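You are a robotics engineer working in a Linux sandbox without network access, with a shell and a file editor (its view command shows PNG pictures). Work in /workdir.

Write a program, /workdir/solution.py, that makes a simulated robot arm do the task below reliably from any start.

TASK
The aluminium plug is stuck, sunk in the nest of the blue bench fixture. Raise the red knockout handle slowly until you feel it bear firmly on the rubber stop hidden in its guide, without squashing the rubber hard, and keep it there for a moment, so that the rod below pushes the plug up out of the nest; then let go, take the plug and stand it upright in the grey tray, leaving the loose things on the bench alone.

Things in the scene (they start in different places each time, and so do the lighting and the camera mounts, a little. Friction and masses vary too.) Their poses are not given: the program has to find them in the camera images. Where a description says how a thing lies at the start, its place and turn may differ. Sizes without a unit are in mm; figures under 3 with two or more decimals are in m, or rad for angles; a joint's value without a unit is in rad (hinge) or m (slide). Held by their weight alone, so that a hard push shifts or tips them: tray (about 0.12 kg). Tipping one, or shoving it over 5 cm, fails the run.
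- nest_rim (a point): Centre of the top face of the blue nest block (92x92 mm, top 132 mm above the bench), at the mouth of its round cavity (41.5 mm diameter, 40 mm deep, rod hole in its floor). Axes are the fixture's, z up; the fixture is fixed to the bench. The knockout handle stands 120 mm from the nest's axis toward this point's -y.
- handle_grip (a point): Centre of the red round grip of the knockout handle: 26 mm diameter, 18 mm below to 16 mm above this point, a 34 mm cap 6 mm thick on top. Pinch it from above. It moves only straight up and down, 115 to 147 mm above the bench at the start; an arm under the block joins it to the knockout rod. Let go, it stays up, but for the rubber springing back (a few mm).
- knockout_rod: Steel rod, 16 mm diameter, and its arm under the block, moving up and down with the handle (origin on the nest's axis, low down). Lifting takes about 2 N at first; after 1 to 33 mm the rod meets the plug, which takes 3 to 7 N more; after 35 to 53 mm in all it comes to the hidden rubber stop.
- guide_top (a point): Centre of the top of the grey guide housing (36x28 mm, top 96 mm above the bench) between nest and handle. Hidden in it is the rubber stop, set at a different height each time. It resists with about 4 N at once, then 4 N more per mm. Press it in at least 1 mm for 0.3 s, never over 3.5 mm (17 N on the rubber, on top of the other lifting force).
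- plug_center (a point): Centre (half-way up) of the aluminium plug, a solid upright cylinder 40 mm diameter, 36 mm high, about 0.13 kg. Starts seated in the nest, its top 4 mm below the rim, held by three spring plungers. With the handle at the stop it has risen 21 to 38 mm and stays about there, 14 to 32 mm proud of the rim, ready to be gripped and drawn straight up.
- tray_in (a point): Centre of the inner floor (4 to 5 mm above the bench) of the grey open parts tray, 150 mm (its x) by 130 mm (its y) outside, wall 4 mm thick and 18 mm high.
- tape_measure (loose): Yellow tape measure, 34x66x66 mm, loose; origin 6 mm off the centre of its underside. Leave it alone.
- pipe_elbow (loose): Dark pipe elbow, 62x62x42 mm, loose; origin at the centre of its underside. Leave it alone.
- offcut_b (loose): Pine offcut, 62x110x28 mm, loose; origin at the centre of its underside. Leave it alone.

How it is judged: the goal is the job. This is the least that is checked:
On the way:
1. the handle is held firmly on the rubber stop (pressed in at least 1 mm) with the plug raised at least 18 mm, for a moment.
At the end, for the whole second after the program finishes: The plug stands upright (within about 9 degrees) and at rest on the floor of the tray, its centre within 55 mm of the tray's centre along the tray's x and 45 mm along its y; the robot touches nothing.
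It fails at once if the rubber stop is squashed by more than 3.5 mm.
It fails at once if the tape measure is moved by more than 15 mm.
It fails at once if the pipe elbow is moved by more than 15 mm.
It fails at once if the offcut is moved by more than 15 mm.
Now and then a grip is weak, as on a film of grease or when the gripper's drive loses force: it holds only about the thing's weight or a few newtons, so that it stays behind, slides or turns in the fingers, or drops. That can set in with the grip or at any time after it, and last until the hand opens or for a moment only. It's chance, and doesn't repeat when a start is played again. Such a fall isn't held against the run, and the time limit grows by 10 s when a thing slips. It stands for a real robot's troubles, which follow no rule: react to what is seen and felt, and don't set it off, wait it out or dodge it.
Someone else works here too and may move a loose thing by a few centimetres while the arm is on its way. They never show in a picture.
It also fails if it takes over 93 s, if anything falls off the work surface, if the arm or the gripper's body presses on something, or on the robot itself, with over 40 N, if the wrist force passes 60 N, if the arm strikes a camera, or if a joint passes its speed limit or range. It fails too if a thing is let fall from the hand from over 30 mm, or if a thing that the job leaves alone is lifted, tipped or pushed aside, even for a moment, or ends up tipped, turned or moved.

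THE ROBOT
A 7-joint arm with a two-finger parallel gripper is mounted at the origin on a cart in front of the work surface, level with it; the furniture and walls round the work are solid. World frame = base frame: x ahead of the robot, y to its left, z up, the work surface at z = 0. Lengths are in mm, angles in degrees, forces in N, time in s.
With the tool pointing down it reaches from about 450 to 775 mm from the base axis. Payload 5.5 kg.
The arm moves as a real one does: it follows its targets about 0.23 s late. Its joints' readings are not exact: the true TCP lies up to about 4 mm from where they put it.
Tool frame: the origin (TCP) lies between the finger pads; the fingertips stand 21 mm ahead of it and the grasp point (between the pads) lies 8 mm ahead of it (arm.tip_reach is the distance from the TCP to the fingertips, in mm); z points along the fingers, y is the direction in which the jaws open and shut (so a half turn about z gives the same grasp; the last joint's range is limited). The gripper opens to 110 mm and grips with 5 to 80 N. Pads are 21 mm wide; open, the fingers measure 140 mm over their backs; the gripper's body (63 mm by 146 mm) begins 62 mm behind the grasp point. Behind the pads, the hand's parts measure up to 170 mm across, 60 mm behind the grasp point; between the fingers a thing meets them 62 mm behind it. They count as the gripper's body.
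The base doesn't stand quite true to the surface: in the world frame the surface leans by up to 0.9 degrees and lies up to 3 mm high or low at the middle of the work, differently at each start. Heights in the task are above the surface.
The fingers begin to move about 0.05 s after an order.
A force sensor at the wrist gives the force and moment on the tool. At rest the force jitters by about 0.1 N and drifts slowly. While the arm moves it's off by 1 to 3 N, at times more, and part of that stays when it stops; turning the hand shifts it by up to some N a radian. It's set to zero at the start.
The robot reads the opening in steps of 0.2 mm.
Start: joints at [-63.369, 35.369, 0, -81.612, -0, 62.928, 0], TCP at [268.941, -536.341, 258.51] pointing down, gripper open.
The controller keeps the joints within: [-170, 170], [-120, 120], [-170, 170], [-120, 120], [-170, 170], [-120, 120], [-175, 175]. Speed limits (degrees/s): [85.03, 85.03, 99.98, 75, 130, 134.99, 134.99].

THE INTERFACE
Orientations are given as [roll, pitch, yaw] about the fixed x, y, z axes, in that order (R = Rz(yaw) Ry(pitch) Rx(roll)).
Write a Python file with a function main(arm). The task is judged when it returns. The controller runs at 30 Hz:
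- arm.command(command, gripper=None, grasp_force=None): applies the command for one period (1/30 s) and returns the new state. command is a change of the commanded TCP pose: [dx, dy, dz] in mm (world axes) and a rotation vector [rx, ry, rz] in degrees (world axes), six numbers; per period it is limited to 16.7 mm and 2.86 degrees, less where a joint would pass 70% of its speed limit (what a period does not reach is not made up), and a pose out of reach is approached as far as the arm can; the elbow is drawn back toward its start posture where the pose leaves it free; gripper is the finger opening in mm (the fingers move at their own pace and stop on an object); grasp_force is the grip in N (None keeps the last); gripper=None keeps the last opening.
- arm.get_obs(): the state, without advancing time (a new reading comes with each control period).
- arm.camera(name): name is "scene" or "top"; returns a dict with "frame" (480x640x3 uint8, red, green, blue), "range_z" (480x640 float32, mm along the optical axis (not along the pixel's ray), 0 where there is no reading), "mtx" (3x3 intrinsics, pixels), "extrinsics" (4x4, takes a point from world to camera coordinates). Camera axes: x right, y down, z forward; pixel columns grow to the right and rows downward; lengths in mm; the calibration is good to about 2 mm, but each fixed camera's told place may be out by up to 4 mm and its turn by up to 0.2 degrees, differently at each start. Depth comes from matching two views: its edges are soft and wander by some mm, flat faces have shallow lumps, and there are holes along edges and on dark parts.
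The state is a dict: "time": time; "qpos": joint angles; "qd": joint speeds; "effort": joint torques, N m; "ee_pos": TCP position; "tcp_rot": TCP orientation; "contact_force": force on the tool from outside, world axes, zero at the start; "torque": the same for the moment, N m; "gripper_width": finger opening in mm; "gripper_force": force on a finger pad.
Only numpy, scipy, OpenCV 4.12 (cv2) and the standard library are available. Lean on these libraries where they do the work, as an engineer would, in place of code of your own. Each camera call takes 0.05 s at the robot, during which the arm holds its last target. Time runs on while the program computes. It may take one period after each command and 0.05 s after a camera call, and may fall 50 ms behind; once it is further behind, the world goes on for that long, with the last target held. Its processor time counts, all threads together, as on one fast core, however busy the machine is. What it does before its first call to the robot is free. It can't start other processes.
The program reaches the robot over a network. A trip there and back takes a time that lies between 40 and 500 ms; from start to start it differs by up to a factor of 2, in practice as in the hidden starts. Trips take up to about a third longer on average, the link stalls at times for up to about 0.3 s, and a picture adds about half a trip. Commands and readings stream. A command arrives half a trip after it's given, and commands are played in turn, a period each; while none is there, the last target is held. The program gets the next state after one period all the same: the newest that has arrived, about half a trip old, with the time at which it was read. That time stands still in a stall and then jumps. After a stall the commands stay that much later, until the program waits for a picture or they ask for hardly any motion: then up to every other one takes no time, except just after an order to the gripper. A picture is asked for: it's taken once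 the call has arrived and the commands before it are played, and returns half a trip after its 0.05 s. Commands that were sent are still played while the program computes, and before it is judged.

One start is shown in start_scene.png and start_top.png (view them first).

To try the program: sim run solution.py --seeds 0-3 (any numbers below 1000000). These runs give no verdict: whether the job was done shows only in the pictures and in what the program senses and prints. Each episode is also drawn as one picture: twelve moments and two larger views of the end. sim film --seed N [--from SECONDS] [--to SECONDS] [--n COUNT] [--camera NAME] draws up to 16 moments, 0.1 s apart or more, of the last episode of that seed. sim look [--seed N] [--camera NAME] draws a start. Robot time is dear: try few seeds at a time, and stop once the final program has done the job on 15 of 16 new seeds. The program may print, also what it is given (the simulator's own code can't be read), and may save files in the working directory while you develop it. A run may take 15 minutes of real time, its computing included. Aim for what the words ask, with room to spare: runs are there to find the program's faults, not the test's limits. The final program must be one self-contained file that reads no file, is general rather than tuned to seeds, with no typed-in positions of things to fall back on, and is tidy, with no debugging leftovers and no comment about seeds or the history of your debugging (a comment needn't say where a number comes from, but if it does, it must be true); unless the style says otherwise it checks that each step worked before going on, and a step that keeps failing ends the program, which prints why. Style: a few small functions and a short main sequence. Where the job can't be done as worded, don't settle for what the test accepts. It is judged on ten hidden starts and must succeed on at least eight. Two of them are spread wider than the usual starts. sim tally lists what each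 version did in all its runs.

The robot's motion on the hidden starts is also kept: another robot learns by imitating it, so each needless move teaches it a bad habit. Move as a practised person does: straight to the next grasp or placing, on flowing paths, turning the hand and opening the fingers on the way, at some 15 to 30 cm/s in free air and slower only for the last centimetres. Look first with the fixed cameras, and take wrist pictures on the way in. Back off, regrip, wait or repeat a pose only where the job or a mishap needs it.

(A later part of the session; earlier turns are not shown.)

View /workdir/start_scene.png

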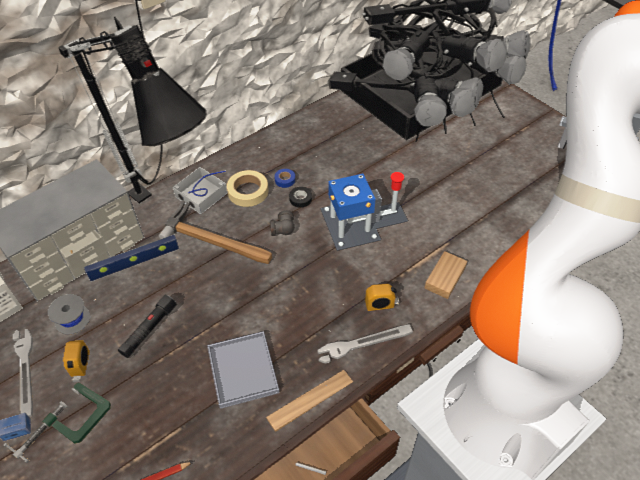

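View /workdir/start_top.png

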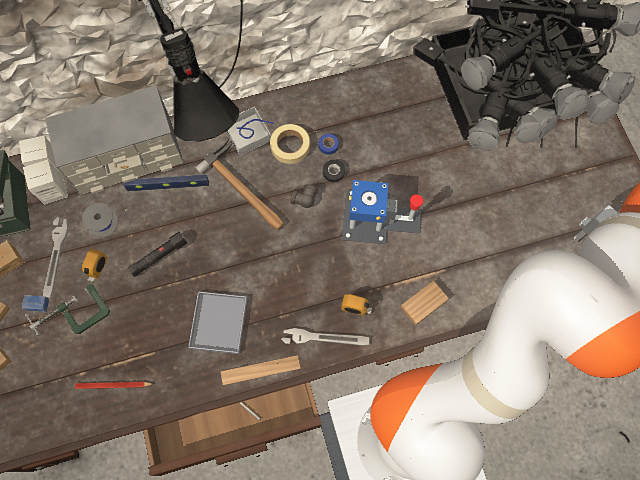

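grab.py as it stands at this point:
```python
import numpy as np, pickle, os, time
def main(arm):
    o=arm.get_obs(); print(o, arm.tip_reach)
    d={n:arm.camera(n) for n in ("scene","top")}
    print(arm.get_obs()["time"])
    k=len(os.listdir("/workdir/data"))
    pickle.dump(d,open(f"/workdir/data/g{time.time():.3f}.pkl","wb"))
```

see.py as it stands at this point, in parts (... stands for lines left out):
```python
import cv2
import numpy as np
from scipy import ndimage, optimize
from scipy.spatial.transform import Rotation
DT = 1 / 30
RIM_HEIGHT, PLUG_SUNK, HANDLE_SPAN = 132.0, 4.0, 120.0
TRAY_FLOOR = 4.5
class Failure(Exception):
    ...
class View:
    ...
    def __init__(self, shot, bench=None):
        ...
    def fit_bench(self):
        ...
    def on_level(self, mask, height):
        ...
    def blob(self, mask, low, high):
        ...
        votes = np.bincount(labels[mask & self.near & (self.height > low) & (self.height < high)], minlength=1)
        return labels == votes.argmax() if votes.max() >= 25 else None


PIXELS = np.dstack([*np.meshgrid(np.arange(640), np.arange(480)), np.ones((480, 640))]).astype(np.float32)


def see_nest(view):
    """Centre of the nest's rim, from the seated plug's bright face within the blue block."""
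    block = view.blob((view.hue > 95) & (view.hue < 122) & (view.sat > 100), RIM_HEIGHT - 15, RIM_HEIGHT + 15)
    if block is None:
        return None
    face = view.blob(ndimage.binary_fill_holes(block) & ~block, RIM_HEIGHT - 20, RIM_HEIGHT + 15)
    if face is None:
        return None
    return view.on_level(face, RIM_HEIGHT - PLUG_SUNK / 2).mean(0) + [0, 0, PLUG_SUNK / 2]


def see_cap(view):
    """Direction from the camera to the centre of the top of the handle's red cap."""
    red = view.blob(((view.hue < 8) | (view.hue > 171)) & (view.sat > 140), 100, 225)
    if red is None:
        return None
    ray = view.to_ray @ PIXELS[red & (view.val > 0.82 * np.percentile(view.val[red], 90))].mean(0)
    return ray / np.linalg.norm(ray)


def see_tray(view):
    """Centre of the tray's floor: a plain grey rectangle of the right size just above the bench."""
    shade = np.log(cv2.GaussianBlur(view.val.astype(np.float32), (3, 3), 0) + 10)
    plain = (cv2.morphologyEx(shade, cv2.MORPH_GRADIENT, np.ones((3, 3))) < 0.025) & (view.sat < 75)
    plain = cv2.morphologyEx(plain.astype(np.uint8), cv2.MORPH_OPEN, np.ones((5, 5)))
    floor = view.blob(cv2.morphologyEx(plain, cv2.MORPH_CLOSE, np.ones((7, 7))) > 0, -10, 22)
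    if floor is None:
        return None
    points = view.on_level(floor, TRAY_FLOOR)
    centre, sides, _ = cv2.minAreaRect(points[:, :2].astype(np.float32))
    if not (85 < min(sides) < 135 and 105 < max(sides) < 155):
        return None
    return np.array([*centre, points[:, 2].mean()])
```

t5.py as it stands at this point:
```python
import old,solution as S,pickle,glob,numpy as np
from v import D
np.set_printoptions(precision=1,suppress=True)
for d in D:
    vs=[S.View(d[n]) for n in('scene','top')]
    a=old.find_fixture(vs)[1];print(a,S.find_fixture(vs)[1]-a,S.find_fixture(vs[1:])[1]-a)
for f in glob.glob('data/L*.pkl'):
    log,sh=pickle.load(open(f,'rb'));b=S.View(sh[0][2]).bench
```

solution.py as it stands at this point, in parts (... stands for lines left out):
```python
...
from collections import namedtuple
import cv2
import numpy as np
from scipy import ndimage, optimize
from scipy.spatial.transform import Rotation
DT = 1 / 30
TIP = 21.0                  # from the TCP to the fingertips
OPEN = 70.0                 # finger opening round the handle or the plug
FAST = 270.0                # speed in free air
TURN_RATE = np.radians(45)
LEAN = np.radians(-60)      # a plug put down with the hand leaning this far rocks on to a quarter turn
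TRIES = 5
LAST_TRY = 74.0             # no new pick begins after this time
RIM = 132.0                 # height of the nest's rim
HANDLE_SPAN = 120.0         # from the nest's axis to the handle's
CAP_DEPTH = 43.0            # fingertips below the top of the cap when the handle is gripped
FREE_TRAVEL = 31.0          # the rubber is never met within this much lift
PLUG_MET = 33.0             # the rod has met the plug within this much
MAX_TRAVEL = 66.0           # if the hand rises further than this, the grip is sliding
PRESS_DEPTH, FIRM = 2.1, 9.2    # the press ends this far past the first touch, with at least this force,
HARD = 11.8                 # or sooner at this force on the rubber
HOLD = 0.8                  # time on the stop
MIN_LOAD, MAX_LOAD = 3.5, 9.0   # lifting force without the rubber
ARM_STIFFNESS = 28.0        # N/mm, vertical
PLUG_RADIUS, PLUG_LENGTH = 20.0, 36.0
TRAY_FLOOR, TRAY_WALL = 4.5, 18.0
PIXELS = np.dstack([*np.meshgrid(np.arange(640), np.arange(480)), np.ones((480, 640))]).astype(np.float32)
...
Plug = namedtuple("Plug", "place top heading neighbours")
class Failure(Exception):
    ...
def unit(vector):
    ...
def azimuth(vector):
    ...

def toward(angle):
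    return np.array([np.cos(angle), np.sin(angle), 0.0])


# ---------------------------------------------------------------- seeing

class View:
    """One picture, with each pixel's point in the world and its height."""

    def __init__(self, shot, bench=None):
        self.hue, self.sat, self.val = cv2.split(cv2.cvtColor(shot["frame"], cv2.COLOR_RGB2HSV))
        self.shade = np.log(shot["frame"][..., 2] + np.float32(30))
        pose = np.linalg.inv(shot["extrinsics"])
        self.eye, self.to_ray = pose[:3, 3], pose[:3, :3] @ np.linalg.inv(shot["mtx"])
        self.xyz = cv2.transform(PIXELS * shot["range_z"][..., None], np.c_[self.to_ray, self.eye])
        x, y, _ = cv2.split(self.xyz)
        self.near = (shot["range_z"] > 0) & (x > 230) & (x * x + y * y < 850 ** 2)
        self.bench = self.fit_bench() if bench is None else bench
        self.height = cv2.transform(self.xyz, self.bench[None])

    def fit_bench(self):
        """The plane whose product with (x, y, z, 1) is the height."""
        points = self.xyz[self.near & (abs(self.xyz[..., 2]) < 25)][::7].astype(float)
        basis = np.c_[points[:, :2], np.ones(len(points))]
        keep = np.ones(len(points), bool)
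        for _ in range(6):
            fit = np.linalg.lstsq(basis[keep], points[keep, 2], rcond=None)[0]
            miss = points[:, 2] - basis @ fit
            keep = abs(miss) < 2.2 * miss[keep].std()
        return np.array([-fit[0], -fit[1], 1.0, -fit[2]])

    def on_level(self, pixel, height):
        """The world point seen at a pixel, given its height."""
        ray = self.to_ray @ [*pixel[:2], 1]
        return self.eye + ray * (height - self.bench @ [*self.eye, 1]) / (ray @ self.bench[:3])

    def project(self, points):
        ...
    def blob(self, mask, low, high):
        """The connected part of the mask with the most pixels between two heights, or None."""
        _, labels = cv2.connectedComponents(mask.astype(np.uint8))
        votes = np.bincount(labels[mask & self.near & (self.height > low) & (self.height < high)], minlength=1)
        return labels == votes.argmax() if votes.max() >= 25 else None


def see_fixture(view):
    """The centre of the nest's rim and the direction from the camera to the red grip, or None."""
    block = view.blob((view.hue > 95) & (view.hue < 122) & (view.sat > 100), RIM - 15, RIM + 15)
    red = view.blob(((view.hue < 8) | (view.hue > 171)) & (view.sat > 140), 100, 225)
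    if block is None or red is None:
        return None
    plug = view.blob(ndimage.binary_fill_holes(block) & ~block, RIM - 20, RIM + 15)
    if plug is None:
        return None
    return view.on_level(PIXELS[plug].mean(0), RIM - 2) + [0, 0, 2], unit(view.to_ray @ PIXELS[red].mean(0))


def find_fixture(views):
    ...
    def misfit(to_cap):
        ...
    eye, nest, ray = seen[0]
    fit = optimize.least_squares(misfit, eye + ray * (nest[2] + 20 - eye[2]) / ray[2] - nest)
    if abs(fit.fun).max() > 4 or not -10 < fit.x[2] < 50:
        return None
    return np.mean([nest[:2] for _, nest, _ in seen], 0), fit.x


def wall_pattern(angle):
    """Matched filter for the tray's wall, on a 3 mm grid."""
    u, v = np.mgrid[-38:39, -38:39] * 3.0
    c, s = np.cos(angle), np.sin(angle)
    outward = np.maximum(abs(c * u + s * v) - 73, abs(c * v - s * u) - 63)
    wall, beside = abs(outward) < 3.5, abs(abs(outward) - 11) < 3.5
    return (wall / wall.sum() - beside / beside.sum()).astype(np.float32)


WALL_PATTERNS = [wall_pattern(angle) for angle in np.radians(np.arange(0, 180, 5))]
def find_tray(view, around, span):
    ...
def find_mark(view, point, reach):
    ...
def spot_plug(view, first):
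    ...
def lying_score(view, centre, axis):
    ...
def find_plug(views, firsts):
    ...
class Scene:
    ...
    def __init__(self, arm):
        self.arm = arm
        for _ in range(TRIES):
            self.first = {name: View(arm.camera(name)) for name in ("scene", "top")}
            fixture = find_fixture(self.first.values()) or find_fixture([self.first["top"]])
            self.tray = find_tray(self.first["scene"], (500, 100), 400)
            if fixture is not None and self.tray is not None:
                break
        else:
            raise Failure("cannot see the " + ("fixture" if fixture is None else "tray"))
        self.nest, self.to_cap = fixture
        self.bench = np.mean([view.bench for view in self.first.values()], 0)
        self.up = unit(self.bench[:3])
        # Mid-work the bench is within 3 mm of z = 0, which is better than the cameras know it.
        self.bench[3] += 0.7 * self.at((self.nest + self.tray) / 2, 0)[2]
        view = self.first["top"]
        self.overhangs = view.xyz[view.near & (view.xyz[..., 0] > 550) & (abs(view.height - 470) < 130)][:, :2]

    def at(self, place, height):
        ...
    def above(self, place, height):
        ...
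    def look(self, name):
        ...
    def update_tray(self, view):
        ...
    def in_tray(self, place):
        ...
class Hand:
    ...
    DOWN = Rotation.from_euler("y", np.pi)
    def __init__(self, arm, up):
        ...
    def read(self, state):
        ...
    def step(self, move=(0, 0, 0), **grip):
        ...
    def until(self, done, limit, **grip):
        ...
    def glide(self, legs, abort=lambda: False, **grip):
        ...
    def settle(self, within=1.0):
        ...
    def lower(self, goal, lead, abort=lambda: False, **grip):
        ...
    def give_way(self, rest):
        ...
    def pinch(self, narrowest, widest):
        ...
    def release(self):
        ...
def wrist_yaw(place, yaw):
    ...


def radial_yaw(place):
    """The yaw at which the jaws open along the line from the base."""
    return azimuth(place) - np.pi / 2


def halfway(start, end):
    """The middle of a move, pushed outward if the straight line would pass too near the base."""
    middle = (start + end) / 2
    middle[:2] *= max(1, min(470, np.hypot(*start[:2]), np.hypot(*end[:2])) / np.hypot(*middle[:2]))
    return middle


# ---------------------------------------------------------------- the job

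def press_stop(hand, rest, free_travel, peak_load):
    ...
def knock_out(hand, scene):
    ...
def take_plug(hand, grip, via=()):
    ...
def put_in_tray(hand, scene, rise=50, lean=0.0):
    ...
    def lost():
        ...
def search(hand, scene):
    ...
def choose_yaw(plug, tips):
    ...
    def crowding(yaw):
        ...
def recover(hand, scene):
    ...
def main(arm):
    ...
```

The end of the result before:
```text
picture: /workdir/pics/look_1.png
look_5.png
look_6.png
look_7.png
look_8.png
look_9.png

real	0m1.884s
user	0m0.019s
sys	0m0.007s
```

```bash
cd /workdir; python3 - <<'E'
import cv2,numpy as np,glob
f=[f'pics/look_{i}.png' for i in range(1,49)];im=[cv2.imread(x) for x in f];print(im[0].shape)
t=[cv2.resize(i[120:420,150:560],(307,225),interpolation=cv2.INTER_AREA) for i in im]
cv2.imwrite('z.png',np.vstack([np.hstack(t[r*6:r*6+6]) for r in range(8)]))
E
```

View /workdir/z.png

```text
(480, 640, 3)
```

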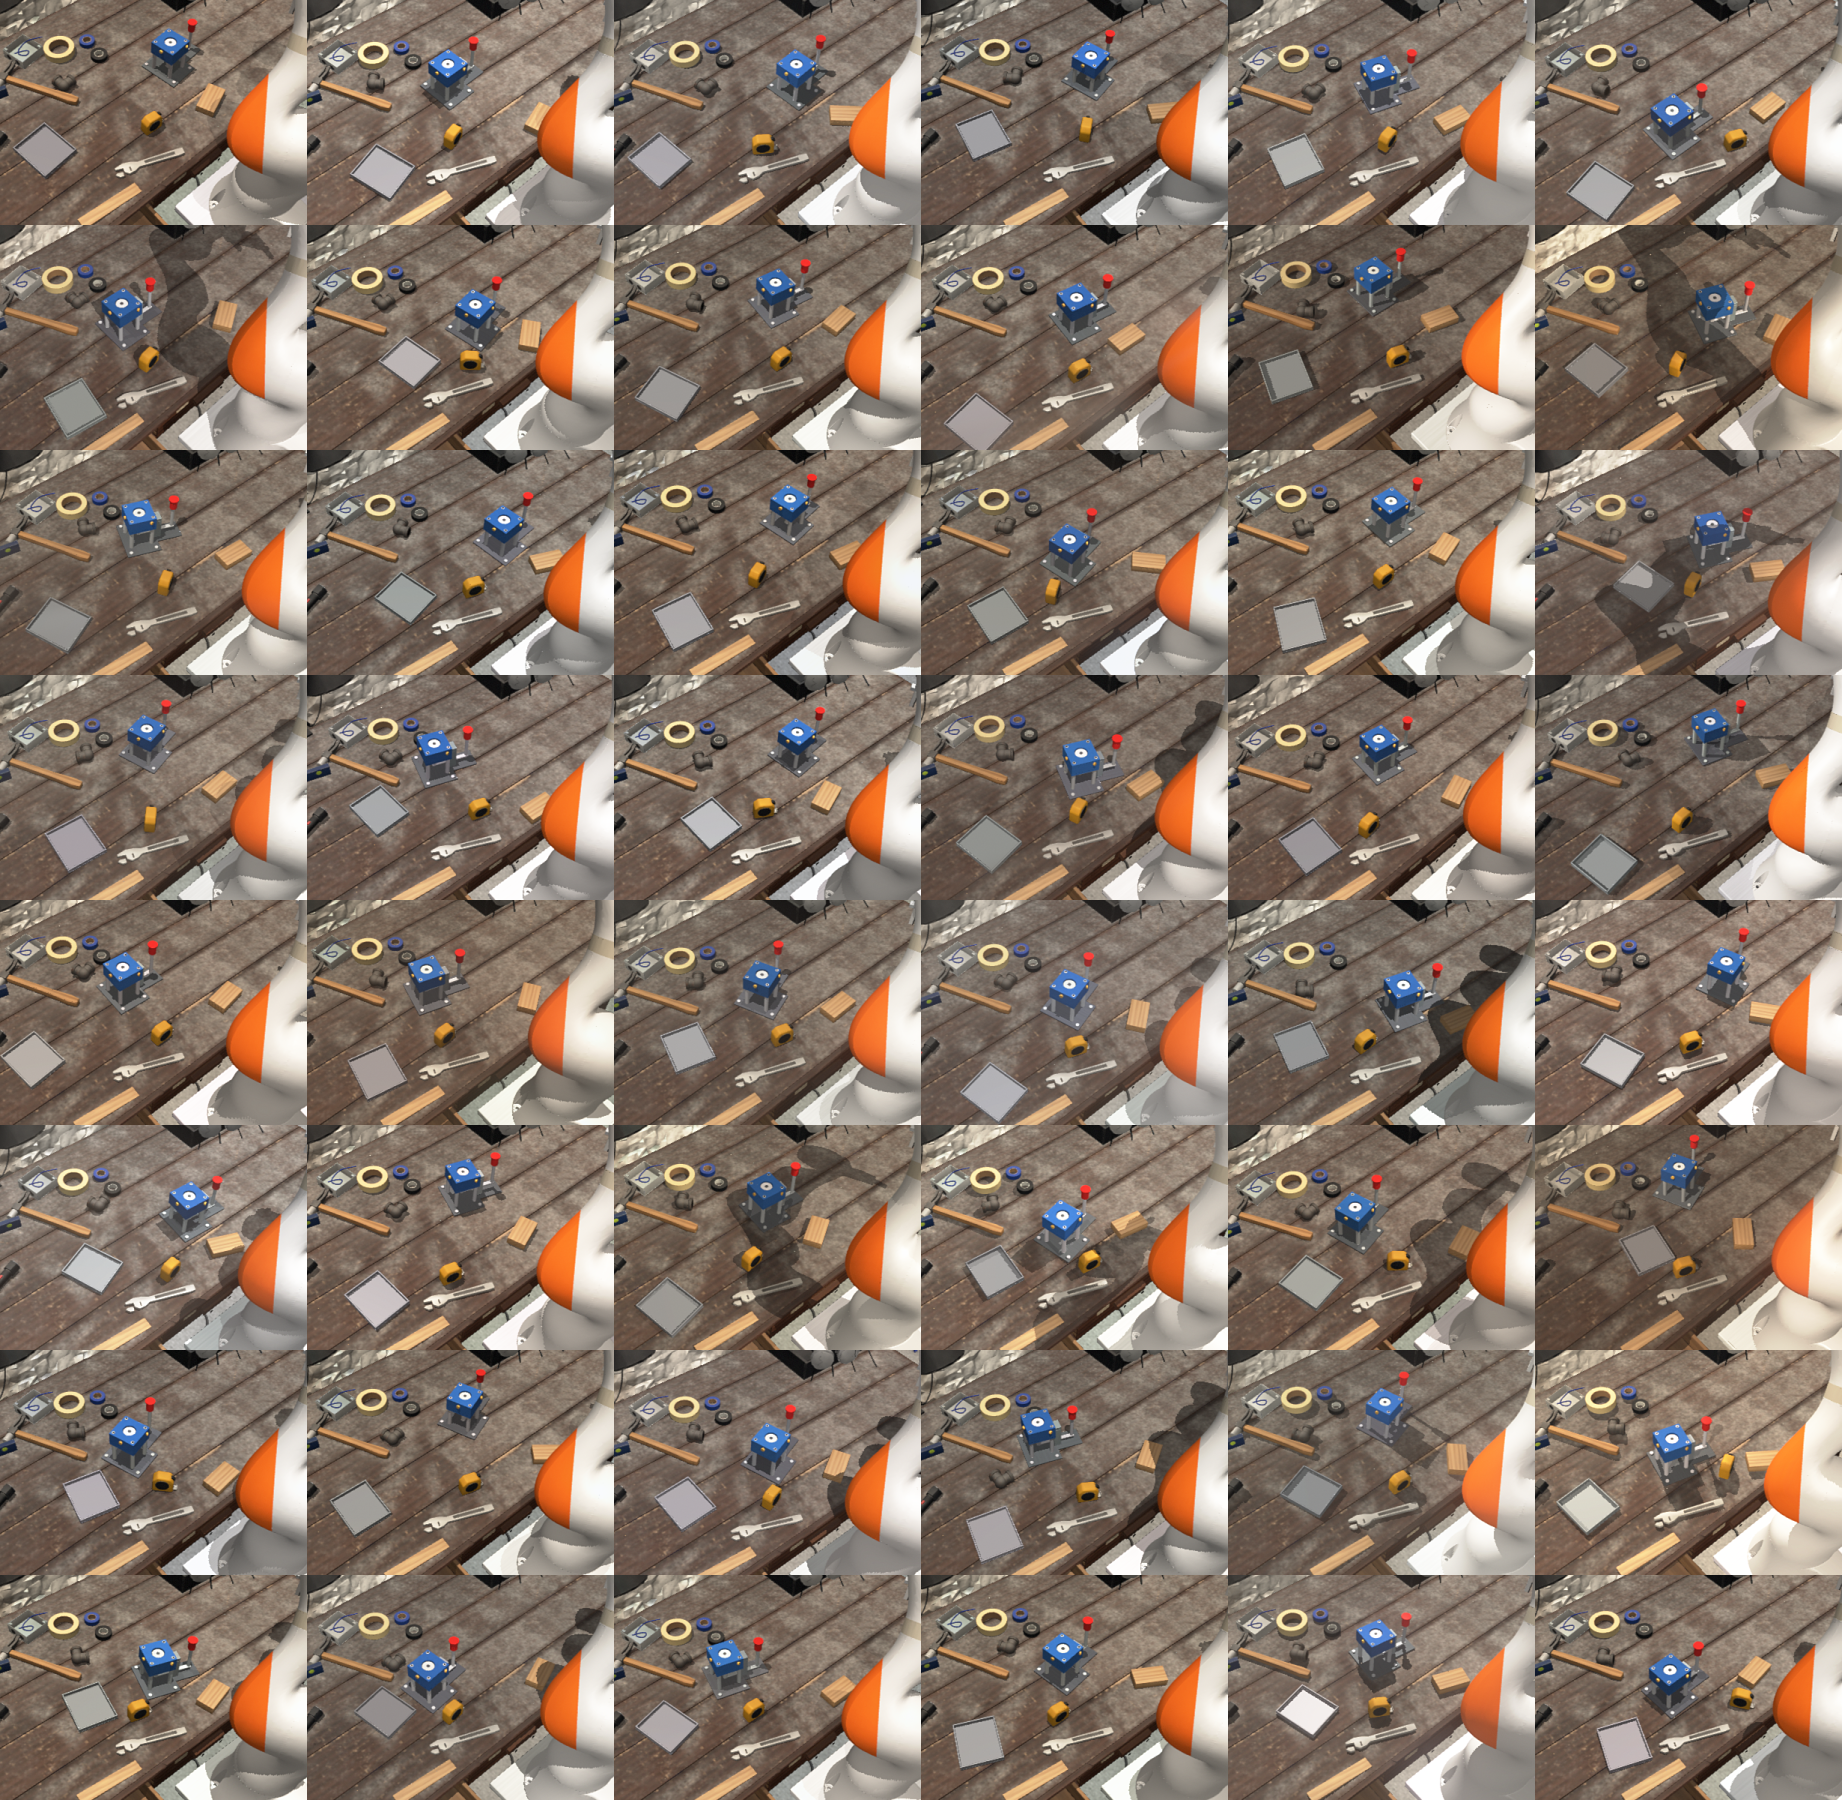

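```bash
cd /workdir; for s in $(seq 100 147); do sim look --seed $s --camera top >/dev/null; done; python3 - <<'E'
import cv2,numpy as np
from scipy import ndimage as ni
T=[]
for i in range(1,97):
    im=cv2.imread(f'pics/look_{i}.png')[110:300,270:520];h,s,v=cv2.split(cv2.cvtColor(im,cv2.COLOR_BGR2HSV))
    def big(m):
        l,n=ni.label(m,np.ones((3,3)));return l==1+np.argmax(np.bincount(l.ravel())[1:])
    b=big((h>95)&(h<122)&(s>100));rr=((h<8)|(h>171));rr[120:,170:]=0;r=big(rr&(s>140));p=big(ni.binary_fill_holes(b)&~b)
    r2=big(rr&(s>115));c=np.subtract(ni.center_of_mass(r2),ni.center_of_mass(r))
    T.append((i+99 if i<49 else i+51,i<49,b.sum(),int(np.percentile(s[b],10)),r.sum(),int(np.percentile(s[r],30)),r2.sum(),p.sum(),np.round(c,1).tolist()))
for cam in(True,False):
    t=[x for x in T if x[1]==cam]
    for k in(3,5): print(*sorted(t,key=lambda x:x[k])[:4],sep='\n');print()
    print('red',min(x[4] for x in t),max(x[4] for x in t),'plug',min(x[7] for x in t),max(x[7] for x in t),'shift',max(np.abs(x[8]).max() for x in t))
E
```

```text
Traceback (most recent call last):
  File "<stdin>", line 8, in <module>
  File "<stdin>", line 7, in big
ValueError: attempt to get argmax of an empty sequence
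```

```bash
cd /workdir; ls pics | grep -c look; cat > sv.py <<'E'
import cv2,numpy as np
from scipy import ndimage as ni
T=[];bad=[]
for i in range(1,97):
    im=cv2.imread(f'pics/look_{i}.png')[110:320,270:520];h,s,v=cv2.split(cv2.cvtColor(im,cv2.COLOR_BGR2HSV))
    def big(m):
        l,n=ni.label(m,np.ones((3,3)));return l==1+np.argmax(np.bincount(l.ravel())[1:])
    try:
        b=big((h>95)&(h<122)&(s>100));rr=((h<8)|(h>171));rr[120:,190:]=0;r=big(rr&(s>140));p=big(ni.binary_fill_holes(b)&~b)
        r2=big(rr&(s>115));c=np.subtract(ni.center_of_mass(r2),ni.center_of_mass(r))
    except ValueError: print('bad',i);bad.append(im);continue
    T.append((i+99 if i<49 else i+51,i<49,int(b.sum()),int(np.percentile(s[b],10)),int(r.sum()),int(np.percentile(s[r],30)),int(r2.sum()),int(p.sum()),np.round(c,1).tolist()))
    if p.sum()<120 or abs(c).max()>.5 or r.sum()<130: bad.append(im);print('odd',T[-1])
for cam in(True,False):
    t=[x for x in T if x[1]==cam]
    for k in(3,5): print(*sorted(t,key=lambda x:x[k])[:4],sep='\n');print()
cv2.imwrite('z.png',cv2.resize(np.hstack(bad[:4]),None,fx=2,fy=2,interpolation=0))
E
python3 sv.py
```

View /workdir/z.png

```text
96
bad 62
odd (146, False, 897, 144, 107, 179, 115, 189, [0.0, -0.1])
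(130, True, 1312, 103, 183, 170, 196, 162, [0.2, -0.1])
(125, True, 1307, 105, 195, 175, 209, 167, [-0.1, 0.2])
(105, True, 1648, 111, 218, 187, 230, 206, [0.1, 0.0])
(135, True, 1271, 118, 190, 199, 203, 146, [0.1, 0.0])

(146, True, 901, 119, 192, 165, 202, 167, [0.1, -0.1])
(130, True, 1312, 103, 183, 170, 196, 162, [0.2, -0.1])
(125, True, 1307, 105, 195, 175, 209, 167, [-0.1, 0.2])
(117, True, 1361, 126, 192, 179, 203, 152, [0.0, 0.1])

(134, False, 1122, 116, 172, 194, 177, 205, [-0.0, 0.0])
(116, False, 939, 124, 148, 175, 169, 203, [0.5, -0.3])
(144, False, 1040, 124, 154, 180, 158, 194, [0.1, 0.0])
(138, False, 1074, 126, 166, 180, 172, 200, [0.0, -0.1])

(130, False, 1222, 153, 165, 169, 171, 189, [0.0, 0.1])
(105, False, 1192, 158, 158, 174, 160, 205, [0.0, -0.0])
(116, False, 939, 124, 148, 175, 169, 203, [0.5, -0.3])
(129, False, 1249, 155, 183, 178, 188, 197, [0.0, 0.0])
```

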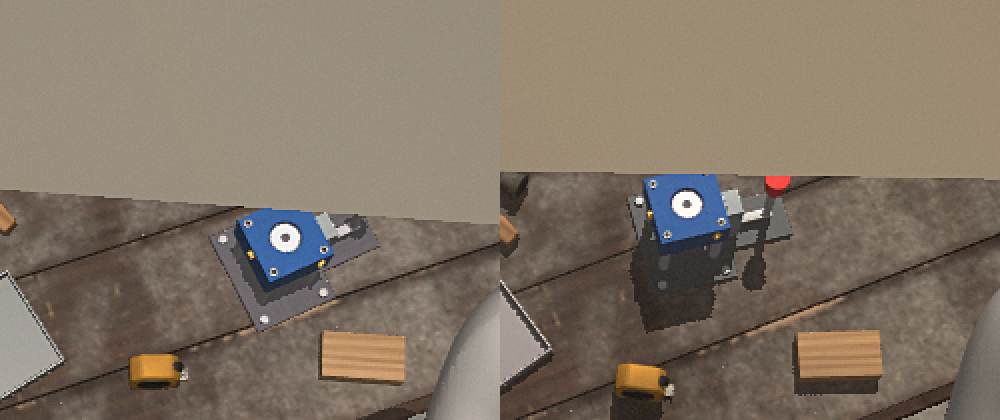

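```bash
cd /workdir; python3 - <<'E'
import cv2,numpy as np
t=[cv2.resize(cv2.imread(f'pics/look_{i}.png'),(240,180),interpolation=cv2.INTER_AREA) for i in range(49,97)]
cv2.imwrite('z.png',np.vstack([np.hstack(t[r*8:r*8+8]) for r in range(6)]))
E
sed -i 's#data/g#data/h#' grab.py; sed -i 's/print(o, arm.tip_reach)//' grab.py; for s in 113 146 130 117; do sim run grab.py --seeds $s | head -1; done
```

View /workdir/z.png

```text
seed 113: ran (1.58 s)
seed 146: ran (1.56 s)
seed 130: ran (1.57 s)
seed 117: ran (1.52 s)
```

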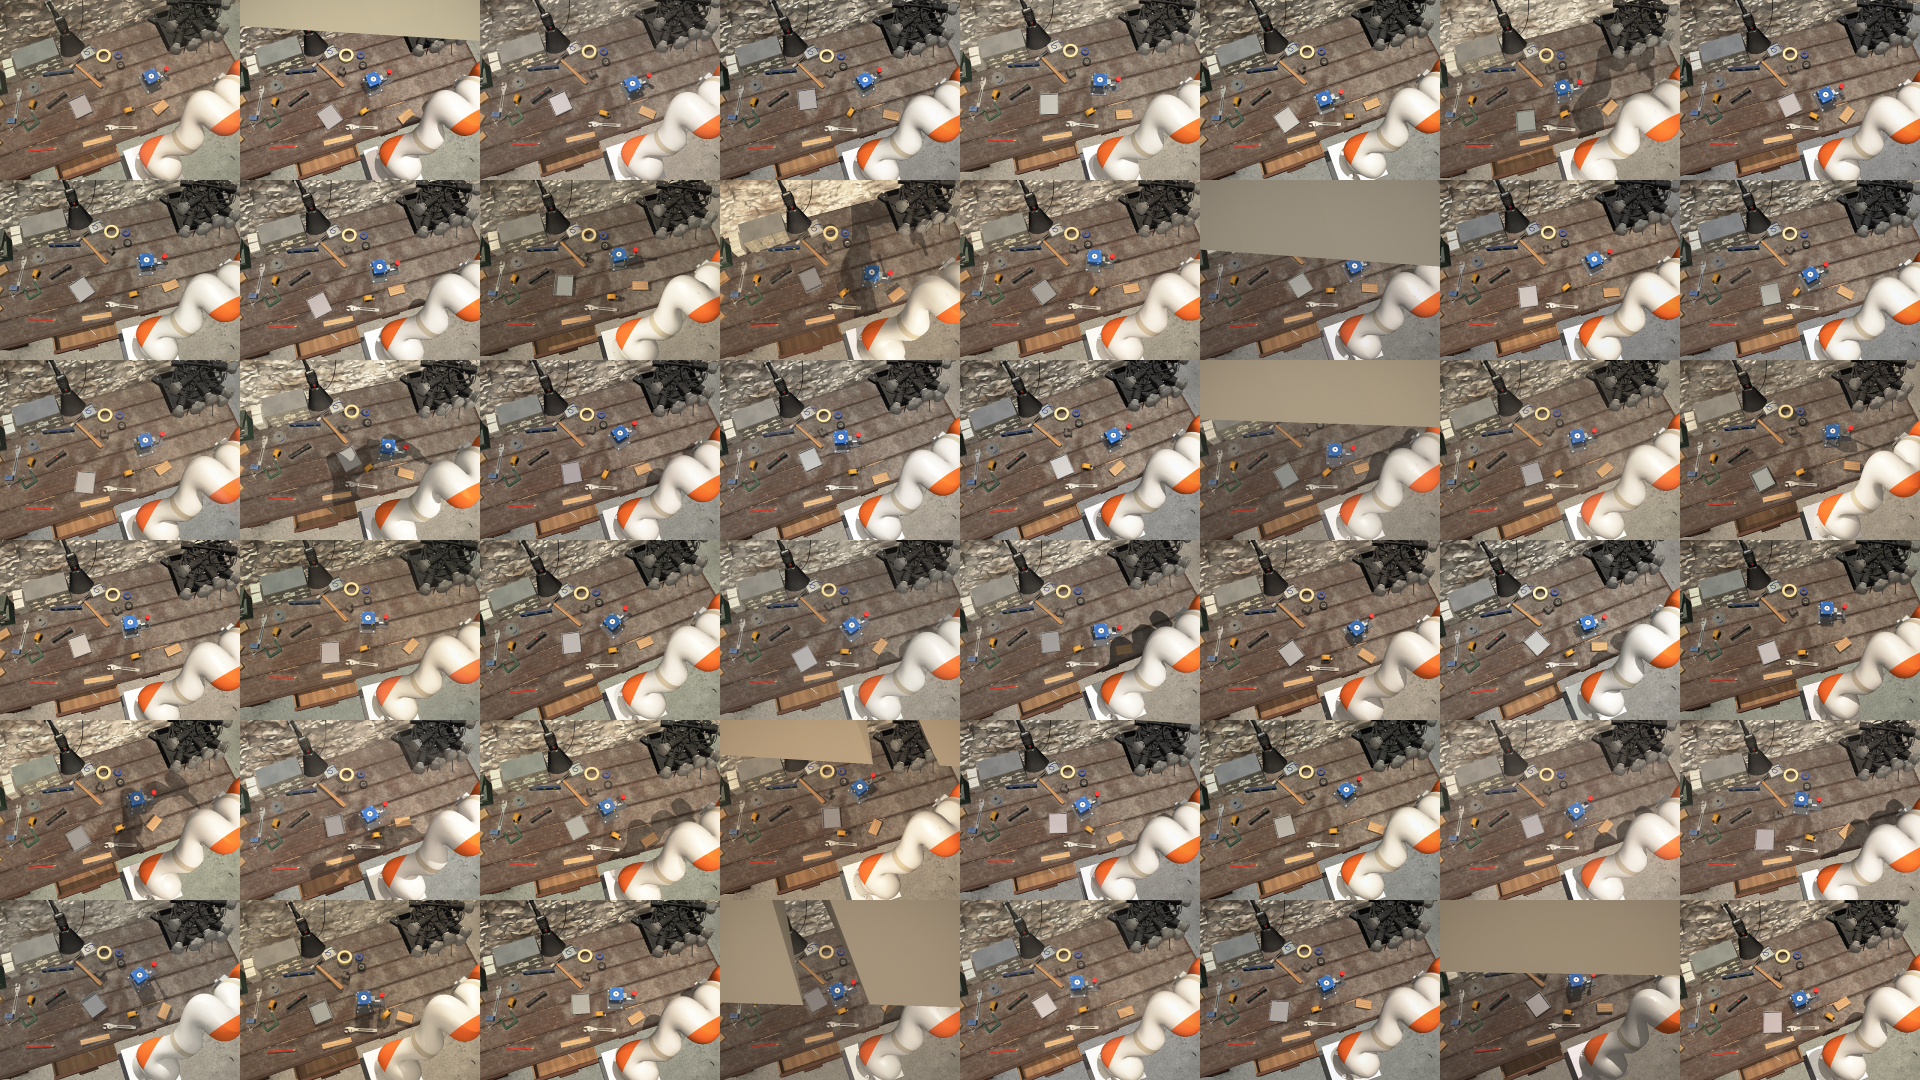

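```bash
cd /workdir; python3 - <<'E'
s=open('solution.py').read()
def rep(a,b):
    global s
    assert s.count(a)==1,a
    s=s.replace(a,b)
a=s.index("def see_fixture");b=s.index("def wall_pattern")
s=s[:a]+'''def see_nest(view):
    """The centre of the nest's rim, from the seated plug's face within the blue block, or None."""
    block = view.blob((view.hue > 95) & (view.hue < 122) & (view.sat > 75), RIM - 15, RIM + 15)
    plug = None if block is None else view.blob(ndimage.binary_fill_holes(block) & ~block, RIM - 20, RIM + 15)
    return None if plug is None else view.on_level(PIXELS[plug].mean(0), RIM - 2) + [0, 0, 2]


def see_grip(view):
    """The direction from the camera to the red grip and the rough height of its top, or None."""
    red = view.blob(((view.hue < 8) | (view.hue > 171)) & (view.sat > 125), 100, 225)
    hidden = cv2.morphologyEx((view.height > 350).astype(np.uint8), cv2.MORPH_OPEN, np.ones((25, 25)))
    if red is None or cv2.dilate(hidden, np.ones((5, 5)))[red].any():
        return None
    return unit(view.to_ray @ PIXELS[red].mean(0)), np.percentile(view.height[red & view.near], 90)


def find_fixture(views):
    """The nest's place and the vector from its rim's centre to the top of the handle's cap, or None.

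    Each camera's ray to the grip is taken relative to where it sees the nest, which cancels its offset.
    """
    nests = [(view, nest) for view in views if (nest := see_nest(view)) is not None]
    grips = [(nest - view.eye, *grip) for view, nest in nests if (grip := see_grip(view))]
    if not grips:
        return None

    def misfit(to_cap):
        errors = [np.hypot(*to_cap[:2]) - HANDLE_SPAN]
        for to_nest, ray, height in grips:
            # The more obliquely the grip is seen, the further below the cap lies the middle of its outline.
            middle = to_cap - [0, 0, 4.5 + 13.5 * np.hypot(*ray[:2])]
            errors += [*np.cross(to_nest + middle, ray), (RIM + to_cap[2] - height) / 4]
        return errors

    to_nest, ray, height = grips[0]
    fit = optimize.least_squares(misfit, ray * (to_nest[2] + height - RIM) / ray[2] - to_nest)
    if abs(fit.fun).max() > 5 or not -10 < fit.x[2] < 50:
        return None
    return np.mean([nest[:2] for _, nest in nests], 0), fit.x


'''+s[b:]
rep('''        self.bench = self.fit_bench() if bench is None else bench
''','''        self.bench_points = self.xyz[self.near & (abs(z) < 25)][::7].astype(float)
        self.bench = fit_bench(self.bench_points) if bench is None else bench
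''')
rep("x, y, _ = cv2.split(self.xyz)","x, y, z = cv2.split(self.xyz)")
a=s.index("    def fit_bench");b=s.index("    def on_level");s=s[:a]+s[b:]
rep('''class View:
    """One picture, with each pixel's point in the world and its height."""
''','''def fit_bench(points):
    """The plane whose product with (x, y, z, 1) is the height; z = 0 if too little of the bench shows."""
    if len(points) < 500:
        return np.array([0.0, 0.0, 1.0, 0.0])
    basis = np.c_[points[:, :2], np.ones(len(points))]
    keep = np.ones(len(points), bool)
    for _ in range(6):
        fit = np.linalg.lstsq(basis[keep], points[keep, 2], rcond=None)[0]
        miss = points[:, 2] - basis @ fit
        keep = abs(miss) < 2.2 * miss[keep].std()
    return np.array([-fit[0], -fit[1], 1.0, -fit[2]])


class View:
    """One picture, with each pixel's point in the world (the camera's, if it has no depth) and height."""
''')
rep('''            fixture = find_fixture(self.first.values()) or find_fixture([self.first["top"]])
            self.tray = find_tray(self.first["scene"], (500, 100), 400)
''','''            scene, top = views = list(self.first.values())
            fixture = find_fixture(views) or find_fixture([scene]) or find_fixture([top])
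            self.tray = find_tray(scene, (500, 100), 400)
''')
rep('''np.mean([view.bench for view in self.first.values()], 0)''','''np.average([view.bench for view in views], 0, [len(view.bench_points) ** 2 for view in views])''')
rep('''        view = self.first["top"]
        self.overhangs = view.xyz[view.near & (view.xyz[..., 0] > 550) & (abs(view.height - 470) < 130)][:, :2]
''','''        self.overhangs = scene.xyz[scene.near & (scene.xyz[..., 0] > 550) & (abs(scene.height - 470) < 130)][:, :2]
''')
rep('''def halfway(start, end):
    """The middle of a move, pushed outward if the straight line would pass too near the base."""
    middle = (start + end) / 2
''','''def halfway(start, end):
    """The middle of a move, as high as its higher end, and pushed outward if too near the base."""
    middle = np.r_[(start[:2] + end[:2]) / 2, max(start[2], end[2])]
''')
open('solution.py','w').write(s)
E
cat > t5.py <<'E'
import old,solution as S,pickle,glob,numpy as np,time
np.set_printoptions(precision=1,suppress=True)
D=[pickle.load(open(f,'rb')) for f in sorted(glob.glob('data/[gh]*.pkl'))]+[{n:c for _,n,c in pickle.load(open(f,'rb'))[1][:2]} for f in glob.glob('data/L*.pkl')]
class A:
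    def __init__(s,d): s.d=d
    def camera(s,n): return s.d[n]
for d in D:
    vs=[S.View(d[n]) for n in('scene','top')];t=time.time();sc=S.Scene(A(d));t=time.time()-t
    a=sc.to_cap;r=[S.find_fixture([v]) for v in vs];g=[S.see_grip(v) for v in vs]
    try:o=old.find_fixture([old.View(d[n]) for n in('scene','top')])[1]-a
    except Exception:o=None
    print(sc.nest,a,'old',o,'single',[x and x[1]-a for x in r],[x and round(float(x[1]-132-a[2]),1) for x in g],[len(v.bench_points) for v in vs],sc.above(sc.tray,0)[:2]-sc.tray,round(t,2))
d=dict(D[0]);d['top']=dict(d['top'],range_z=d['top']['range_z']*0);sc=S.Scene(A(d));print(sc.nest,sc.to_cap,sc.above(np.array([630,260.]),0))
E
OMP_NUM_THREADS=1 python3 t5.py | sed 's/array//g'
```

```text
[ 611.8 -147. ] [   7.5 -119.7   26.3] old [-0.2 -0.2 -0.5] single [([-0.2, -0.2, -0.3]), ([0.1, 0.2, 0.6])] [-1.9, 2.2] [12034, 12137] [0. 0.] 0.09
[552.3  21.4] [ -45.8 -110.9   31.5] old [ 0.1 -0.1 -0.9] single [([-0.5,  0.2,  0.4]), ([ 0.3, -0. , -0.3])] [0.3, -0.2] [11984, 12278] [0. 0.] 0.09
[608.2 -29.9] [ -38.8 -113.4   18.9] old [-0.3  0.5  0.4] single [([ 0.1,  0. , -0.4]), ([-0.7,  0.2,  2.2])] [0.5, 2.2] [12003, 11882] [0. 0.] 0.08
[ 407.2 -152.2] [  21.  -118.    11.4] old [ 0.3 -0.2 -0.5] single [([-0.2, -0.1, -0.4]), ([0.1, 0.1, 1.1])] [0.3, 2.6] [12339, 12562] [0. 0.] 0.08
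[497.5 -66.5] [  -6.  -120.    19.1] old [ 0.2 -0.   0.4] single [([ 0. , -0.1, -0.5]), ([-0.6,  0.3,  2.5])] [-2.6, 3.0] [11751, 11883] [0. 0.] 0.08
[587.1 -27.2] [  36.8 -114.1   19.8] old [ 0.2 -0.   0.2] single [([ 0.1, -0.1, -0.2]), ([-0.1, -0. ,  0.5])] [0.1, 1.3] [11800, 11933] [0. 0.] 0.08
[538.3 -87.2] [ -10.6 -119.3   18.9] old [0.5 0.1 0.2] single [([ 0.2, -0.4,  0.3]), ([ 0.7, -0.2, -2.6])] [-0.9, -2.0] [12006, 12593] [0. 0.] 0.08
[599.7 -72.3] [ -26.5 -116.6   20.2] old [ 0.7 -0.6 -1.1] single [([ 0.8, -0.6, -0.8]), ([-0.3,  0.1,  0.5])] [-0.7, 1.6] [11537, 12279] [0. 0.] 0.08
[ 465.7 -171.6] [  12.4 -119.2   27.1] old [ 0.7 -0.1 -0.2] single [([0., 0., 0.]), None] [2.3, None] [11385, 8529] [0. 0.] 0.07
[552.6 -62.3] [ -14.3 -119.2   15.6] old [-4.5  2.1  2.8] single [([0., 0., 0.]), None] [-0.5, None] [12105, 9231] [0. 0.] 0.08
[ 478.  -148.2] [  -8.7 -119.5    5.7] old [ 0.2 -0.2 -0.6] single [([ 0. , -0.3, -0.3]), ([0.1, 0.1, 0. ])] [-1.8, 1.5] [11807, 12078] [0. 0.] 0.08
[ 496.2 -116.7] [ -44.1 -110.8   24.5] old [-3.5  4.5 -6. ] single [([ 0.5, -0.5, -0.8]), ([-0.2, -0.1,  0.4])] [2.0, 1.7] [11693, 11899] [0. 0.] 0.08
[ 611.8 -147. ] [   7.5 -119.7   26.3] old [-0.2 -0.2 -0.5] single [([-0.2, -0.2, -0.3]), ([0.1, 0.2, 0.6])] [-1.9, 2.2] [12034, 12137] [0. 0.] 0.09
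[538.3 -87.2] [ -10.6 -119.3   18.9] old [0.5 0.1 0.2] single [([ 0.2, -0.4,  0.3]), ([ 0.7, -0.2, -2.6])] [-0.9, -2.0] [12006, 12593] [0. 0.] 0.08
[536.1   6.4] [  34.1 -114.8   32.8] old [ 0.  -0.1 -0.6] single [([ 0.1, -0.3, -0.1]), ([ 0.3,  0. , -0.8])] [-0.2, 0.4] [11921, 12121] [0. 0.] 0.08
[608.2 -29.9] [ -38.8 -113.4   18.9] old [-0.3  0.5  0.4] single [([ 0.1,  0. , -0.4]), ([-0.7,  0.2,  2.2])] [0.5, 2.2] [12003, 11882] [0. 0.] 0.07
[591.4   4.7] [ -22.8 -117.7   24.5] old [-0.4  0.1  0.5] single [([ 0.6, -0.3, -0.5]), ([-0.2,  0.1,  0. ])] [-1.8, 0.2] [12127, 12375] [0. 0.] 0.08
[497.5 -66.5] [  -6.  -120.    19.1] old [ 0.2 -0.   0.4] single [([ 0. , -0.1, -0.5]), ([-0.6,  0.3,  2.5])] [-2.6, 3.0] [11751, 11883] [0. 0.] 0.08
[491.2  45.4] [  26.4 -116.9   27.4] old [-0.   0.2  0.8] single [([-0.1, -0.2,  0.1]), ([ 0.4,  0. , -1.1])] [0.1, -0.5] [11849, 11813] [0. 0.] 0.07
[ 554.5 -179.3] [ -16.2 -119.1   22.3] old [-0.2  0.   0.9] single [([ 0.4, -0. ,  0. ]), ([-0.2,  0. , -0.4])] [-2.0, -1.3] [11545, 12111] [0. 0.] 0.07
[ 486.9 -135.9] [  17.8 -118.9   23.2] old [-0.2  0.4  0.2] single [([0.1, 0.1, 0.2]), ([-0.1,  0.1, -0.3])] [-2.6, -1.5] [11858, 11831] [0. 0.] 0.07
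[599.7 -72.3] [ -26.5 -116.6   20.2] old [ 0.7 -0.6 -1.1] single [([ 0.8, -0.6, -0.8]), ([-0.3,  0.1,  0.5])] [-0.7, 1.6] [11537, 12279] [0. 0.] 0.07
[587.1 -27.2] [  36.8 -114.1   19.8] old [ 0.2 -0.   0.2] single [([ 0.1, -0.1, -0.2]), ([-0.1, -0. ,  0.5])] [0.1, 1.3] [11800, 11933] [0. 0.] 0.07
[ 407.2 -152.2] [  21.  -118.    11.4] old [ 0.3 -0.2 -0.5] single [([-0.2, -0.1, -0.4]), ([0.1, 0.1, 1.1])] [0.3, 2.6] [12339, 12562] [0. 0.] 0.07
[ 530.8 -160.5] [ -33.4 -115.3   25.3] old [-0.1 -0.1 -0.4] single [([-1.1,  0.5,  0.6]), ([ 0.5, -0.1,  0.1])] [2.3, 0.3] [11990, 11994] [0. 0.] 0.08
[552.3  21.4] [ -45.8 -110.9   31.5] old [ 0.1 -0.1 -0.9] single [([-0.5,  0.2,  0.4]), ([ 0.3, -0. , -0.3])] [0.3, -0.2] [11984, 12278] [0. 0.] 0.07
[ 612.8 -145.1] [   7.3 -119.9   26. ] [591.2 244.    0.6]
```

```bash
cd /workdir; python3 - <<'E'
import solution as S,pickle,glob,numpy as np,cv2
R=[]
for f in sorted(glob.glob('data/[gh]*.pkl'))[6:12]:
    c=pickle.load(open(f,'rb'))['scene'];v=S.View(c);h=cv2.morphologyEx((v.height>350).astype('u1'),cv2.MORPH_OPEN,np.ones((25,25)))>0
    im=c['frame'][...,::-1].copy();im[h]=(0,255,0);R.append(im[:300,200:])
cv2.imwrite('z.png',np.vstack([np.hstack(R[:3]),np.hstack(R[3:])]))
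E
cat solution.py wrap.py | sed 's#data/L#data/H#' > dev.py; for s in 113 143 105 147; do sim run dev.py --seeds $s | grep -v -e drawn -e '^1 run'; done
```

View /workdir/z.png

```text
seed 113: ran (19.85 s)
  peaks (forces smoothed over 0.04 s; joint_speed as a share of its limit): {'wrist_N': 16.32, 'joint_speed': 0.33}
  printed:
    held on the stop: 2.3 mm past the first touch, with 9.9 N
    done: the plug stands upright in the tray
    /workdir/data/H477.pkl
seed 143: ran (18.56 s, 0.05 s of it while the program computed)
  peaks (forces smoothed over 0.04 s; joint_speed as a share of its limit): {'wrist_N': 29.49, 'joint_speed': 0.35}
  printed:
    held on the stop: 1.2 mm past the first touch, with 23.4 N
    done: the plug stands upright in the tray
    /workdir/data/H532.pkl
seed 105: ran (19.87 s)
  peaks (forces smoothed over 0.04 s; joint_speed as a share of its limit): {'wrist_N': 29.5, 'joint_speed': 0.41}; upsets: ['tray was moved 29 mm at 14.9 s']
  printed:
    held on the stop: 1.5 mm past the first touch, with 22.6 N
    the tray has been moved by [21. 18.]
    done: the plug stands upright in the tray
    /workdir/data/H449.pkl
seed 147: ran (18.64 s)
  peaks (forces smoothed over 0.04 s; joint_speed as a share of its limit): {'wrist_N': 17.9, 'joint_speed': 0.38}; upsets: ['tray was moved 27 mm at 12.5 s']
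  printed:
    held on the stop: 2.5 mm past the first touch, with 10.4 N
    the tray has been moved by [-12.  24.]
    done: the plug stands upright in the tray
    /workdir/data/H481.pkl
```

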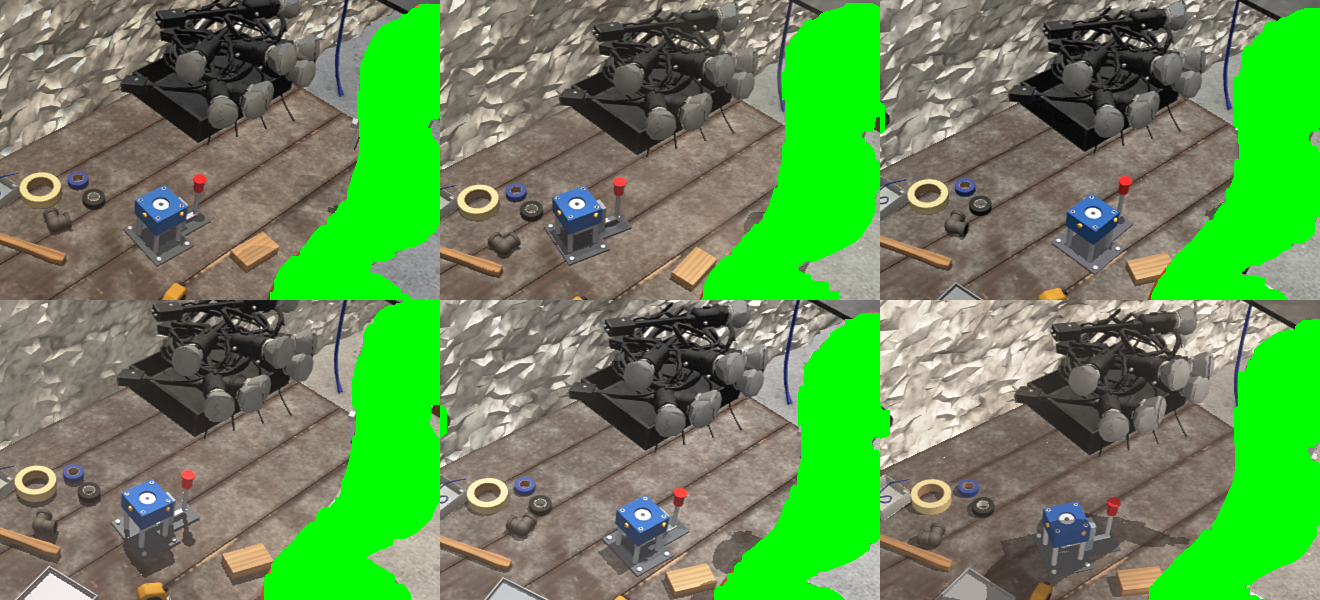

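```bash
cd /workdir; python3 - <<'E'
import pickle,glob,numpy as np
np.set_printoptions(precision=1,suppress=True)
for f in sorted(glob.glob('data/H*.pkl')):
    log=pickle.load(open(f,'rb'))[0];i=[j for j,r in enumerate(log) if r[0].startswith('pinch')][0];z0=log[i-1][2]['contact_force']
    L=[(T,s) for t,T,s in log if t.startswith('press')];z=np.array([s['ee_pos'][2] for _,s in L]);F=np.array([s['contact_force'] for _,s in L])-z0;p=-F[:,2]
    m=np.argmax(p>3.6);o=np.argmax(p>6.5)
    print(f,'meet %.1f onset rise %.1f end rise %.1f'%(z[m]-z[0],z[o]-z[m],z[-1]-z[m]))
    if p.max()>20:
      for k in range(o-3,o+18): print('   %.2f tgt %.2f ee %.2f'%(L[k][1]['time'],L[k][0][2]-z[o-1],z[k]-z[o-1]),F[k],L[k][1]['torque']*100,L[k][1]['gripper_force'])
E
```

```text
data/H449.pkl meet 24.3 onset rise 24.7 end rise 26.0
   9.41 tgt 1.37 ee -0.42 [ 1.4  2.8 -5.2] [39.9 -1.6 16.1] 40.0005304813385
   9.44 tgt 1.57 ee -0.20 [ 1.6  2.9 -5.1] [38.6 -2.  15.5] 40.00060200691223
   9.47 tgt 1.77 ee 0.00 [ 1.7  3.2 -6.2] [49.4 -3.  15.3] 40.000686049461365
   9.51 tgt 2.00 ee 0.18 [ 1.5  4.3 -8.5] [65.2 -7.5 14.9] 40.00092566013336
   9.54 tgt 2.02 ee 0.36 [ 1.9  4.5 -9. ] [67.7 -9.3 14.5] 40.00093460083008
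   9.57 tgt 2.04 ee 0.55 [  1.9   5.4 -11.9] [ 87.1 -14.8  12.4] 40.00119745731354
   9.61 tgt 2.06 ee 0.71 [  2.2   6.4 -14.7] [103.6 -22.4  13.6] 40.00151753425598
   9.64 tgt 2.08 ee 0.84 [  2.7   7.2 -17.3] [118.1 -31.5  12.4] 40.0017911195755
   9.68 tgt 2.08 ee 0.98 [  3.    7.9 -19.7] [128.4 -38.5  11.8] 40.00203788280487
   9.71 tgt 2.08 ee 1.08 [  3.2   8.4 -21.3] [138.2 -43.   10.5] 40.002232789993286
   9.74 tgt 2.08 ee 1.18 [  3.3   8.9 -22.8] [145.7 -47.3   9.7] 40.00237762928009
   9.78 tgt 2.08 ee 1.23 [  3.6   8.8 -24.1] [151.9 -52.3   9.8] 40.00247597694397
   9.81 tgt 2.08 ee 1.29 [  3.8   9.3 -24.9] [156.9 -54.2  10.1] 40.00260293483734
   9.84 tgt 2.08 ee 1.31 [  3.8   9.4 -25.5] [159.4 -56.5  10.1] 40.002703070640564
   9.88 tgt 2.08 ee 1.37 [  4.1   9.6 -26.2] [161.9 -58.5   9. ] 40.00272452831268
   9.91 tgt 2.08 ee 1.40 [  4.    9.7 -26.7] [164.1 -58.6  10.2] 40.00281035900116
   9.94 tgt 2.08 ee 1.41 [  4.    9.7 -26.9] [164.5 -59.4   9.4] 40.00282645225525
   9.97 tgt 2.08 ee 1.42 [  3.8  10.  -27.1] [165.5 -58.8   9.6] 40.002856850624084
   10.01 tgt 2.08 ee 1.42 [  3.9   9.9 -27.4] [165.8 -57.5   8.5] 40.00284433364868
   10.04 tgt 2.08 ee 1.44 [  3.7  10.  -27.5] [167.1 -57.8   9.2] 40.00287652015686
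   10.07 tgt 2.08 ee 1.45 [  3.9   9.8 -27.6] [166.1 -57.7   9.9] 40.00289440155029
data/H477.pkl meet 11.2 onset rise 31.7 end rise 33.8
data/H481.pkl meet 18.3 onset rise 21.3 end rise 23.7
data/H532.pkl meet 20.7 onset rise 25.1 end rise 26.3
   8.84 tgt 1.34 ee -0.39 [ 1.1  1.1 -5.1] [ 18.1 -17.3  -0.6] 40.00047504901886
   8.88 tgt 1.55 ee -0.22 [ 1.2  1.2 -5.3] [ 18.3 -16.8  -0.6] 40.00049293041229
   8.91 tgt 1.74 ee 0.00 [ 0.9  1.4 -5.2] [ 20.  -17.   -0.8] 40.000466108322144
   8.94 tgt 1.95 ee 0.20 [ 1.1  2.  -6.6] [ 32.3 -18.7  -0.9] 40.00065743923187
   8.97 tgt 2.18 ee 0.35 [ 1.3  3.2 -9.9] [ 49.2 -23.4  -2.1] 40.00091850757599
   9.01 tgt 2.20 ee 0.46 [  1.8   3.8 -12.3] [ 60.2 -31.5  -3.5] 40.00113129615784
   9.04 tgt 2.22 ee 0.61 [  2.1   4.5 -14.4] [ 71.5 -37.2  -4. ] 40.00137805938721
   9.07 tgt 2.24 ee 0.75 [  2.3   5.4 -16.7] [ 83.7 -42.8  -4.4] 40.00165522098541
   9.11 tgt 2.24 ee 0.84 [  2.9   6.1 -19.4] [ 95.1 -49.4  -5.3] 40.00186622142792
   9.14 tgt 2.24 ee 0.97 [  2.9   6.7 -21.3] [103.6 -53.3  -6.3] 40.002073645591736
   9.18 tgt 2.24 ee 1.10 [  3.3   7.2 -22.9] [112.4 -57.7  -6.6] 40.00226140022278
   9.21 tgt 2.24 ee 1.16 [  3.4   7.5 -24.1] [117.9 -61.9  -6.9] 40.002347230911255
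   9.24 tgt 2.24 ee 1.23 [  3.5   7.7 -25.1] [122.4 -64.9  -7.5] 40.00248312950134
   9.28 tgt 2.24 ee 1.28 [  3.5   7.8 -26. ] [124.4 -66.3  -7.8] 40.0025349855423
   9.31 tgt 2.24 ee 1.34 [  3.6   7.9 -26.6] [126.6 -68.2  -7.7] 40.002610087394714
   9.34 tgt 2.24 ee 1.35 [  3.6   8.1 -27.3] [130.  -67.9  -7.5] 40.00265300273895
   9.38 tgt 2.24 ee 1.38 [  3.6   7.9 -27.5] [128.7 -68.5  -7.9] 40.00267803668976
   9.41 tgt 2.24 ee 1.40 [  3.7   8.  -27.6] [130.4 -68.5  -7.6] 40.002697706222534
   9.44 tgt 2.24 ee 1.40 [  3.4   8.1 -27.7] [130.8 -67.9  -7.2] 40.00271737575531
   9.47 tgt 2.24 ee 1.40 [  3.5   8.1 -28. ] [130.9 -66.4  -7.2] 40.00271379947662
   9.51 tgt 2.24 ee 1.43 [  3.3   8.1 -28.3] [130.8 -65.5  -7.8] 40.002720952034
```

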